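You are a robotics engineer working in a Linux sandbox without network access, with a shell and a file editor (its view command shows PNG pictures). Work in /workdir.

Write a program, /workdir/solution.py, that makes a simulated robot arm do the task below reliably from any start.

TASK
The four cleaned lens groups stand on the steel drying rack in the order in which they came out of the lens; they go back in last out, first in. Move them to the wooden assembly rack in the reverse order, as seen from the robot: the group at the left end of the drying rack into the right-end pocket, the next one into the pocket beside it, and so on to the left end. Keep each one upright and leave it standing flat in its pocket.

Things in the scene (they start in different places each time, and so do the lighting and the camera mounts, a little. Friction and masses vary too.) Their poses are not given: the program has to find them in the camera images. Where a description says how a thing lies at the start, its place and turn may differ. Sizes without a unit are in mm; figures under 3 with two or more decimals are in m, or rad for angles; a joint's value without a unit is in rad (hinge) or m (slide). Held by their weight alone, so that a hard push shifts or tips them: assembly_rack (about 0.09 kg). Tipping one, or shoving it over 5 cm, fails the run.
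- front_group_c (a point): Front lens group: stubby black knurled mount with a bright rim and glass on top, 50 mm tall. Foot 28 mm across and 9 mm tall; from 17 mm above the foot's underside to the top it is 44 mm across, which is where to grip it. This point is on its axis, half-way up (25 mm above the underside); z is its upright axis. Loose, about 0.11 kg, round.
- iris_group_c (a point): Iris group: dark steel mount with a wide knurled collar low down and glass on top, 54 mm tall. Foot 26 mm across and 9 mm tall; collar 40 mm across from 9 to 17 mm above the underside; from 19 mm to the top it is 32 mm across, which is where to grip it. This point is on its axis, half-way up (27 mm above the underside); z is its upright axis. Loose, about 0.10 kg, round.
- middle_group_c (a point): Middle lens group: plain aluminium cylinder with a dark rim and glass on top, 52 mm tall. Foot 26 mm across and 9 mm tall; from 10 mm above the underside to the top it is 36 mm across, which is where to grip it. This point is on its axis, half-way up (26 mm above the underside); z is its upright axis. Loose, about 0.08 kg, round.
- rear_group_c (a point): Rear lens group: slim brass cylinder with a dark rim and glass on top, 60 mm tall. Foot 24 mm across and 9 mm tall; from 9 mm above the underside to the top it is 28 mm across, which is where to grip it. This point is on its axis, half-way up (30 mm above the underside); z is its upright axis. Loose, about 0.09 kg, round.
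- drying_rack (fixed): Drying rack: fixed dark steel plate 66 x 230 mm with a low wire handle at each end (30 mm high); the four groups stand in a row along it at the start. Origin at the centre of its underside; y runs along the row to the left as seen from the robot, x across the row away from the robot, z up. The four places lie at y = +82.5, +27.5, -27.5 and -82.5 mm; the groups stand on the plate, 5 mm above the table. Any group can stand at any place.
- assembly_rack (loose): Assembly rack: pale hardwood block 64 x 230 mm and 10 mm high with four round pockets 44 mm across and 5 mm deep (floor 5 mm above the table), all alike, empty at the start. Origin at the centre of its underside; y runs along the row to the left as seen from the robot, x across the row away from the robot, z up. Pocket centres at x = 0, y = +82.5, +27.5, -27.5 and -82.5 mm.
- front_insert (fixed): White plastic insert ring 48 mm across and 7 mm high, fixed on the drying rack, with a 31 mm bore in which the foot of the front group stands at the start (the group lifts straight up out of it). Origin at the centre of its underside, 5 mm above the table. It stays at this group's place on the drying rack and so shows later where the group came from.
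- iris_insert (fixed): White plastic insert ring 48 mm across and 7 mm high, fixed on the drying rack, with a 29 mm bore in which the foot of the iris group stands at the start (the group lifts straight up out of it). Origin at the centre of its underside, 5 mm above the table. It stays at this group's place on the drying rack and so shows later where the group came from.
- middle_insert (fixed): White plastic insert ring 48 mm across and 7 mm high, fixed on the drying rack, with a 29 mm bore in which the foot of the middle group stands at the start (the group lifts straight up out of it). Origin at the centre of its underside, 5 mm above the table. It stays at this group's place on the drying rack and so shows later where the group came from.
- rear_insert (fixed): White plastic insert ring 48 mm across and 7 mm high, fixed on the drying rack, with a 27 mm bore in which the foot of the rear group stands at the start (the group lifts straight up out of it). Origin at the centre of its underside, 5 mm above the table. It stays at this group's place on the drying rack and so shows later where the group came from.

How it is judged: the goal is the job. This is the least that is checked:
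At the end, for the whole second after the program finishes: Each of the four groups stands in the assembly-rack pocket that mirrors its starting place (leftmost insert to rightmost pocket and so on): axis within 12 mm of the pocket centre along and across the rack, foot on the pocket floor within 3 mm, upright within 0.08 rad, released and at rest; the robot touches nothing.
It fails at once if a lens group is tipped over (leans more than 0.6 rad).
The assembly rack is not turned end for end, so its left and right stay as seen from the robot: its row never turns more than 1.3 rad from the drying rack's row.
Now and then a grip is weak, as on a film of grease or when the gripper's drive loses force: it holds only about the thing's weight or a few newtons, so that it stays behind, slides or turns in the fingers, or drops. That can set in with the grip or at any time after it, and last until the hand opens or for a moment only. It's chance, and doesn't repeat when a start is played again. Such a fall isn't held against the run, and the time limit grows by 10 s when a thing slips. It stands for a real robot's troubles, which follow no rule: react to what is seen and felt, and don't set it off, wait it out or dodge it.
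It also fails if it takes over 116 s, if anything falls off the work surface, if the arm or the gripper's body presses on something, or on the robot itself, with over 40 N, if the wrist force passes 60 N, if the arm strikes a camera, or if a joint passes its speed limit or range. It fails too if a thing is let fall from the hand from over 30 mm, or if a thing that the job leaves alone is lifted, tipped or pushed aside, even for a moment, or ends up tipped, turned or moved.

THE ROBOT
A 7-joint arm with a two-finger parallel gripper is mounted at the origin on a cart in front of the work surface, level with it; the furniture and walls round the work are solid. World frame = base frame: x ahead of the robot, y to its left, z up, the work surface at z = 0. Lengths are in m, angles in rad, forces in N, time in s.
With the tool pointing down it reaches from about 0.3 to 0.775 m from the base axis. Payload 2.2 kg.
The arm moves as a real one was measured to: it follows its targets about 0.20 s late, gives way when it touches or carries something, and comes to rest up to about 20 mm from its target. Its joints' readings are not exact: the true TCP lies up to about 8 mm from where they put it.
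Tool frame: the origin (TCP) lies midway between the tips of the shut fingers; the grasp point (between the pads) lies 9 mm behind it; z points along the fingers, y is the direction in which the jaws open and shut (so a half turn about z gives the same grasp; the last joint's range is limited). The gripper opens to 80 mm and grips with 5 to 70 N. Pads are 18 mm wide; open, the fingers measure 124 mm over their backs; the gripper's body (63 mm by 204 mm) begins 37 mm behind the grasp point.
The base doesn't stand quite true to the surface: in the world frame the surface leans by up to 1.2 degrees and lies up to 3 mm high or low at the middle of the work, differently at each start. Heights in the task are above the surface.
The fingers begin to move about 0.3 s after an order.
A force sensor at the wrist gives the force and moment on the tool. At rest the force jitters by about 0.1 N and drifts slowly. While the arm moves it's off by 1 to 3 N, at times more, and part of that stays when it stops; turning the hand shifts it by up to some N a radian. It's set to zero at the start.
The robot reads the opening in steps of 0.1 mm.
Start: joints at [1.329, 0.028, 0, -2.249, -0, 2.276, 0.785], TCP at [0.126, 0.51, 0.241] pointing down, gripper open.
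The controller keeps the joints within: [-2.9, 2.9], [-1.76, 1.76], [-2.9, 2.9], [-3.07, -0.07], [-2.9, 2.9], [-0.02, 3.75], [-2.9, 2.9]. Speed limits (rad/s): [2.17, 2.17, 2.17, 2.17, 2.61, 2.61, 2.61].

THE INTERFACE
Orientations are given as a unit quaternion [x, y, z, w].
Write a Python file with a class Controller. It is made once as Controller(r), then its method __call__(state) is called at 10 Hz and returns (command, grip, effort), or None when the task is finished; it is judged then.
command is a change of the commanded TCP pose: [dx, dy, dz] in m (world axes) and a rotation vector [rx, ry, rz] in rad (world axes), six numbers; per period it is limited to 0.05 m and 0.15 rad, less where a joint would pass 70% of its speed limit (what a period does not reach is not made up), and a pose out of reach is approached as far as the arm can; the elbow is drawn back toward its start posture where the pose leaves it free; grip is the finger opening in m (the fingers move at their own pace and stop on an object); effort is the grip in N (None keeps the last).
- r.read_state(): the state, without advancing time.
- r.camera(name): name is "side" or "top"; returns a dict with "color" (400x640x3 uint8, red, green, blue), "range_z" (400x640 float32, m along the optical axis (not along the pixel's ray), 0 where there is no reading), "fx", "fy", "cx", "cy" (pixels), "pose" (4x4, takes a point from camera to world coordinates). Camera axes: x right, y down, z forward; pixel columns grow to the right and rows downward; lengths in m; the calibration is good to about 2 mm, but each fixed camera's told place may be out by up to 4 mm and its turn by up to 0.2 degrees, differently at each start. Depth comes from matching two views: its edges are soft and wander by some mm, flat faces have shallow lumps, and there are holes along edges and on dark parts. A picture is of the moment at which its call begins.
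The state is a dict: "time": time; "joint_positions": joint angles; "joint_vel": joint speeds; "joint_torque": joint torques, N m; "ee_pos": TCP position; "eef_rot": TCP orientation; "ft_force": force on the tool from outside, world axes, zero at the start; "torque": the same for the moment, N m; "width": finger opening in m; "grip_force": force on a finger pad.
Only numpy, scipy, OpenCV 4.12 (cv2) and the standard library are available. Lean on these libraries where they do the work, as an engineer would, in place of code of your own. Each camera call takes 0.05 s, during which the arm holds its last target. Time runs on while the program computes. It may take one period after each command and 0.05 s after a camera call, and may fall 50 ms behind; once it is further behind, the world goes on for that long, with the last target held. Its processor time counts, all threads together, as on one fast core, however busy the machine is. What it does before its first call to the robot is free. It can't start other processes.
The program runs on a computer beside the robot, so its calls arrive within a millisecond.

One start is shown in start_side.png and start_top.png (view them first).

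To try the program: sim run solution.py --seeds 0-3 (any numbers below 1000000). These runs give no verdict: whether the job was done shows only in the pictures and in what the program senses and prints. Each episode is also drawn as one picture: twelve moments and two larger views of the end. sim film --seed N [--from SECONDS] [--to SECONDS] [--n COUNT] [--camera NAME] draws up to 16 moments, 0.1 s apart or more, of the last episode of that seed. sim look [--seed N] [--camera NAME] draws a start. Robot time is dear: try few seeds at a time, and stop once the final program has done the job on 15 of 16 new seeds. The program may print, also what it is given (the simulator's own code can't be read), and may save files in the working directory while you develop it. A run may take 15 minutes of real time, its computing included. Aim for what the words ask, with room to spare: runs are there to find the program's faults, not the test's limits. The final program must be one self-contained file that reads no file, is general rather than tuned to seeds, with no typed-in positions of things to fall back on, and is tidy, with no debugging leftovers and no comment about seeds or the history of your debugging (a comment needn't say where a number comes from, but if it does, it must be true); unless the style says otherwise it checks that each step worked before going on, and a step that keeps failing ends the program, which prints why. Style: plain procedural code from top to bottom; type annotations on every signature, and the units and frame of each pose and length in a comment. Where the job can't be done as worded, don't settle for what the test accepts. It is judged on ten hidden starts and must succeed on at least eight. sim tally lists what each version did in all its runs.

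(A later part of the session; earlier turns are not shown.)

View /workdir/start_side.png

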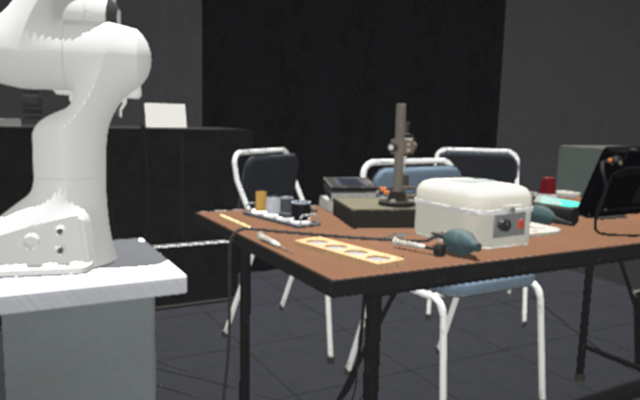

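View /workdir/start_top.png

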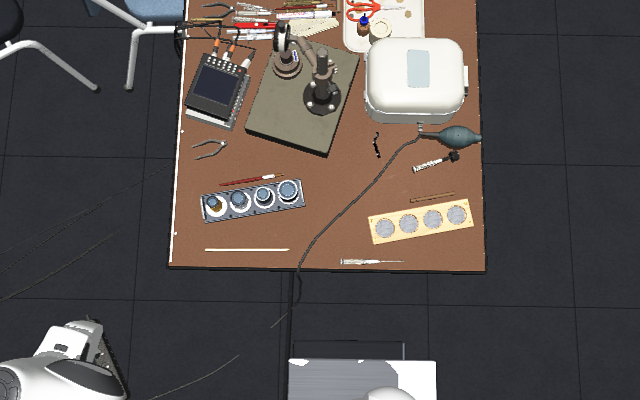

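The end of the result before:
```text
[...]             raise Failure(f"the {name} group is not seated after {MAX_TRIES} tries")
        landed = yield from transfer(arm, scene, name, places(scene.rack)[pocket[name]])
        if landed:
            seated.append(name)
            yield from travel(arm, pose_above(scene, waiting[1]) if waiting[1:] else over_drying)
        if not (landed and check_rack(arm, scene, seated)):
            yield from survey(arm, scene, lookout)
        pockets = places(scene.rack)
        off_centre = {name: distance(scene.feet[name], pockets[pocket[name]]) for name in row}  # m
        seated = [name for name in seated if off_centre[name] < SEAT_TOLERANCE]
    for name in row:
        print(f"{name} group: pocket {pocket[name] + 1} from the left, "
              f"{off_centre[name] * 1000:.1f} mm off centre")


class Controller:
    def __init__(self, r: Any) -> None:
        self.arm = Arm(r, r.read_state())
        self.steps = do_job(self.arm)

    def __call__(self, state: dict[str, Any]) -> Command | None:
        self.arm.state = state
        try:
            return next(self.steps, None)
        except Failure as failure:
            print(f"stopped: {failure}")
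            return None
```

```bash
cd /workdir; for r in 2000-2003 2004-2007 2008-2011 2012-2015; do sim run solution.py --seeds $r; done | tee final.log | grep -v printed | sed 's/(forces smoothed.*limit)//'
```

```text
seed 2000: ran (70.96 s, 1.06 s of it while the program computed)
  peaks : {'wrist_N': 7.95, 'joint_speed': 0.36}
    middle group: pocket 4 from the left, 3.0 mm off centre
    rear group: pocket 3 from the left, 2.0 mm off centre
    front group: pocket 2 from the left, 2.0 mm off centre
    iris group: pocket 1 from the left, 1.9 mm off centre
seed 2001: ran (74.06 s, 0.96 s of it while the program computed)
  peaks : {'wrist_N': 4.56, 'joint_speed': 0.37}
    the grip on the rear group weakened; it slid about -5 mm
    front group: pocket 4 from the left, 2.5 mm off centre
    middle group: pocket 3 from the left, 0.3 mm off centre
    iris group: pocket 2 from the left, 1.6 mm off centre
    rear group: pocket 1 from the left, 1.3 mm off centre
seed 2002: ran (75.42 s, 1.12 s of it while the program computed)
  peaks : {'wrist_N': 4.84, 'joint_speed': 0.33}
    weak grip on the middle group: 4.2 N
    front group: pocket 4 from the left, 1.4 mm off centre
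    middle group: pocket 3 from the left, 0.0 mm off centre
    rear group: pocket 2 from the left, 0.9 mm off centre
    iris group: pocket 1 from the left, 1.1 mm off centre
seed 2003: ran (73.67 s, 1.07 s of it while the program computed)
  peaks : {'wrist_N': 4.9, 'joint_speed': 0.39}
    middle group: pocket 4 from the left, 1.0 mm off centre
    iris group: pocket 3 from the left, 2.2 mm off centre
    rear group: pocket 2 from the left, 1.9 mm off centre
    front group: pocket 1 from the left, 0.2 mm off centre
seed 2000 drawn, picture: /workdir/pics/film_51_2000.png
seed 2001 drawn, picture: /workdir/pics/film_51_2001.png
seed 2002 drawn, picture: /workdir/pics/film_51_2002.png
seed 2003 drawn, picture: /workdir/pics/film_51_2003.png
4 run
seed 2004: ran (71.54 s, 0.94 s of it while the program computed)
  peaks : {'wrist_N': 4.29, 'joint_speed': 0.36}
    middle group: pocket 4 from the left, 1.0 mm off centre
    rear group: pocket 3 from the left, 0.0 mm off centre
    iris group: pocket 2 from the left, 4.5 mm off centre
    front group: pocket 1 from the left, 2.8 mm off centre
seed 2005: ran (70.88 s, 1.07 s of it while the program computed)
  peaks : {'wrist_N': 7.33, 'joint_speed': 0.42}
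    iris group: pocket 4 from the left, 0.9 mm off centre
    rear group: pocket 3 from the left, 1.6 mm off centre
    front group: pocket 2 from the left, 0.4 mm off centre
    middle group: pocket 1 from the left, 0.7 mm off centre
seed 2006: ran (2.13 s, 0.72 s of it while the program computed)
  peaks : {'wrist_N': 0.04, 'joint_speed': 0.0}
    stopped: the iris group is not seen standing anywhere
seed 2007: ran (75.32 s, 0.92 s of it while the program computed)
  peaks : {'wrist_N': 4.3, 'joint_speed': 0.4}
    weak grip on the rear group: 9.9 N
    weak grip on the rear group: 13.4 N
    rear group: pocket 4 from the left, 1.1 mm off centre
    front group: pocket 3 from the left, 1.3 mm off centre
    iris group: pocket 2 from the left, 0.2 mm off centre
    middle group: pocket 1 from the left, 1.1 mm off centre
seed 2004 drawn, picture: /workdir/pics/film_55_2004.png
seed 2005 drawn, picture: /workdir/pics/film_55_2005.png
seed 2007 drawn, picture: /workdir/pics/film_55_2007.png
4 run
seed 2008: ran (71.3 s, 1.0 s of it while the program computed)
  peaks : {'wrist_N': 4.81, 'joint_speed': 0.33}
    the grip on the rear group weakened; it slid about +2 mm
    front group: pocket 4 from the left, 1.9 mm off centre
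    iris group: pocket 3 from the left, 2.0 mm off centre
    rear group: pocket 2 from the left, 2.9 mm off centre
    middle group: pocket 1 from the left, 1.7 mm off centre
seed 2009: ran (71.08 s, 0.97 s of it while the program computed)
  peaks : {'wrist_N': 8.41, 'joint_speed': 0.37}
    middle group: pocket 4 from the left, 1.1 mm off centre
    iris group: pocket 3 from the left, 1.1 mm off centre
    rear group: pocket 2 from the left, 1.5 mm off centre
    front group: pocket 1 from the left, 1.1 mm off centre
seed 2010: ran (71.89 s, 0.99 s of it while the program computed)
  peaks : {'wrist_N': 4.95, 'joint_speed': 0.39}
    weak grip on the rear group: 12.6 N
    front group: pocket 4 from the left, 0.4 mm off centre
    rear group: pocket 3 from the left, 0.3 mm off centre
    iris group: pocket 2 from the left, 1.3 mm off centre
    middle group: pocket 1 from the left, 0.3 mm off centre
seed 2011: ran (78.25 s, 0.95 s of it while the program computed)
  peaks : {'wrist_N': 4.05, 'joint_speed': 0.34}
    the grip on the front group weakened; it slid about +3 mm
    weak grip on the rear group: 3.9 N
    weak grip on the rear group: 2.5 N
    rear group: pocket 4 from the left, 1.7 mm off centre
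    front group: pocket 3 from the left, 2.2 mm off centre
    middle group: pocket 2 from the left, 1.2 mm off centre
    iris group: pocket 1 from the left, 2.2 mm off centre
seed 2008 drawn, picture: /workdir/pics/film_59_2008.png
seed 2009 drawn, picture: /workdir/pics/film_59_2009.png
seed 2010 drawn, picture: /workdir/pics/film_59_2010.png
seed 2011 drawn, picture: /workdir/pics/film_59_2011.png
4 run
seed 2012: ran (70.97 s, 0.97 s of it while the program computed)
  peaks : {'wrist_N': 4.82, 'joint_speed': 0.37}
    rear group: pocket 4 from the left, 1.3 mm off centre
    front group: pocket 3 from the left, 1.5 mm off centre
    middle group: pocket 2 from the left, 1.2 mm off centre
    iris group: pocket 1 from the left, 0.0 mm off centre
seed 2013: ran (75.29 s, 1.09 s of it while the program computed)
  peaks : {'wrist_N': 5.6, 'joint_speed': 0.36}
    weak grip on the iris group: 17.8 N
    middle group: pocket 4 from the left, 1.9 mm off centre
    front group: pocket 3 from the left, 1.5 mm off centre
    iris group: pocket 2 from the left, 4.0 mm off centre
    rear group: pocket 1 from the left, 0.7 mm off centre
seed 2014: ran (70.13 s, 1.13 s of it while the program computed)
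  peaks : {'wrist_N': 5.24, 'joint_speed': 0.39}
    the grip on the middle group weakened; it slid about -6 mm
    middle group: pocket 4 from the left, 1.5 mm off centre
    iris group: pocket 3 from the left, 1.3 mm off centre
    front group: pocket 2 from the left, 1.3 mm off centre
    rear group: pocket 1 from the left, 0.0 mm off centre
seed 2015: ran (72.2 s, 1.0 s of it while the program computed)
  peaks : {'wrist_N': 4.68, 'joint_speed': 0.36}
    iris group: pocket 4 from the left, 1.9 mm off centre
    rear group: pocket 3 from the left, 0.9 mm off centre
    middle group: pocket 2 from the left, 1.4 mm off centre
    front group: pocket 1 from the left, 1.6 mm off centre
seed 2012 drawn, picture: /workdir/pics/film_63_2012.png
seed 2013 drawn, picture: /workdir/pics/film_63_2013.png
seed 2014 drawn, picture: /workdir/pics/film_63_2014.png
seed 2015 drawn, picture: /workdir/pics/film_63_2015.png
4 run
```

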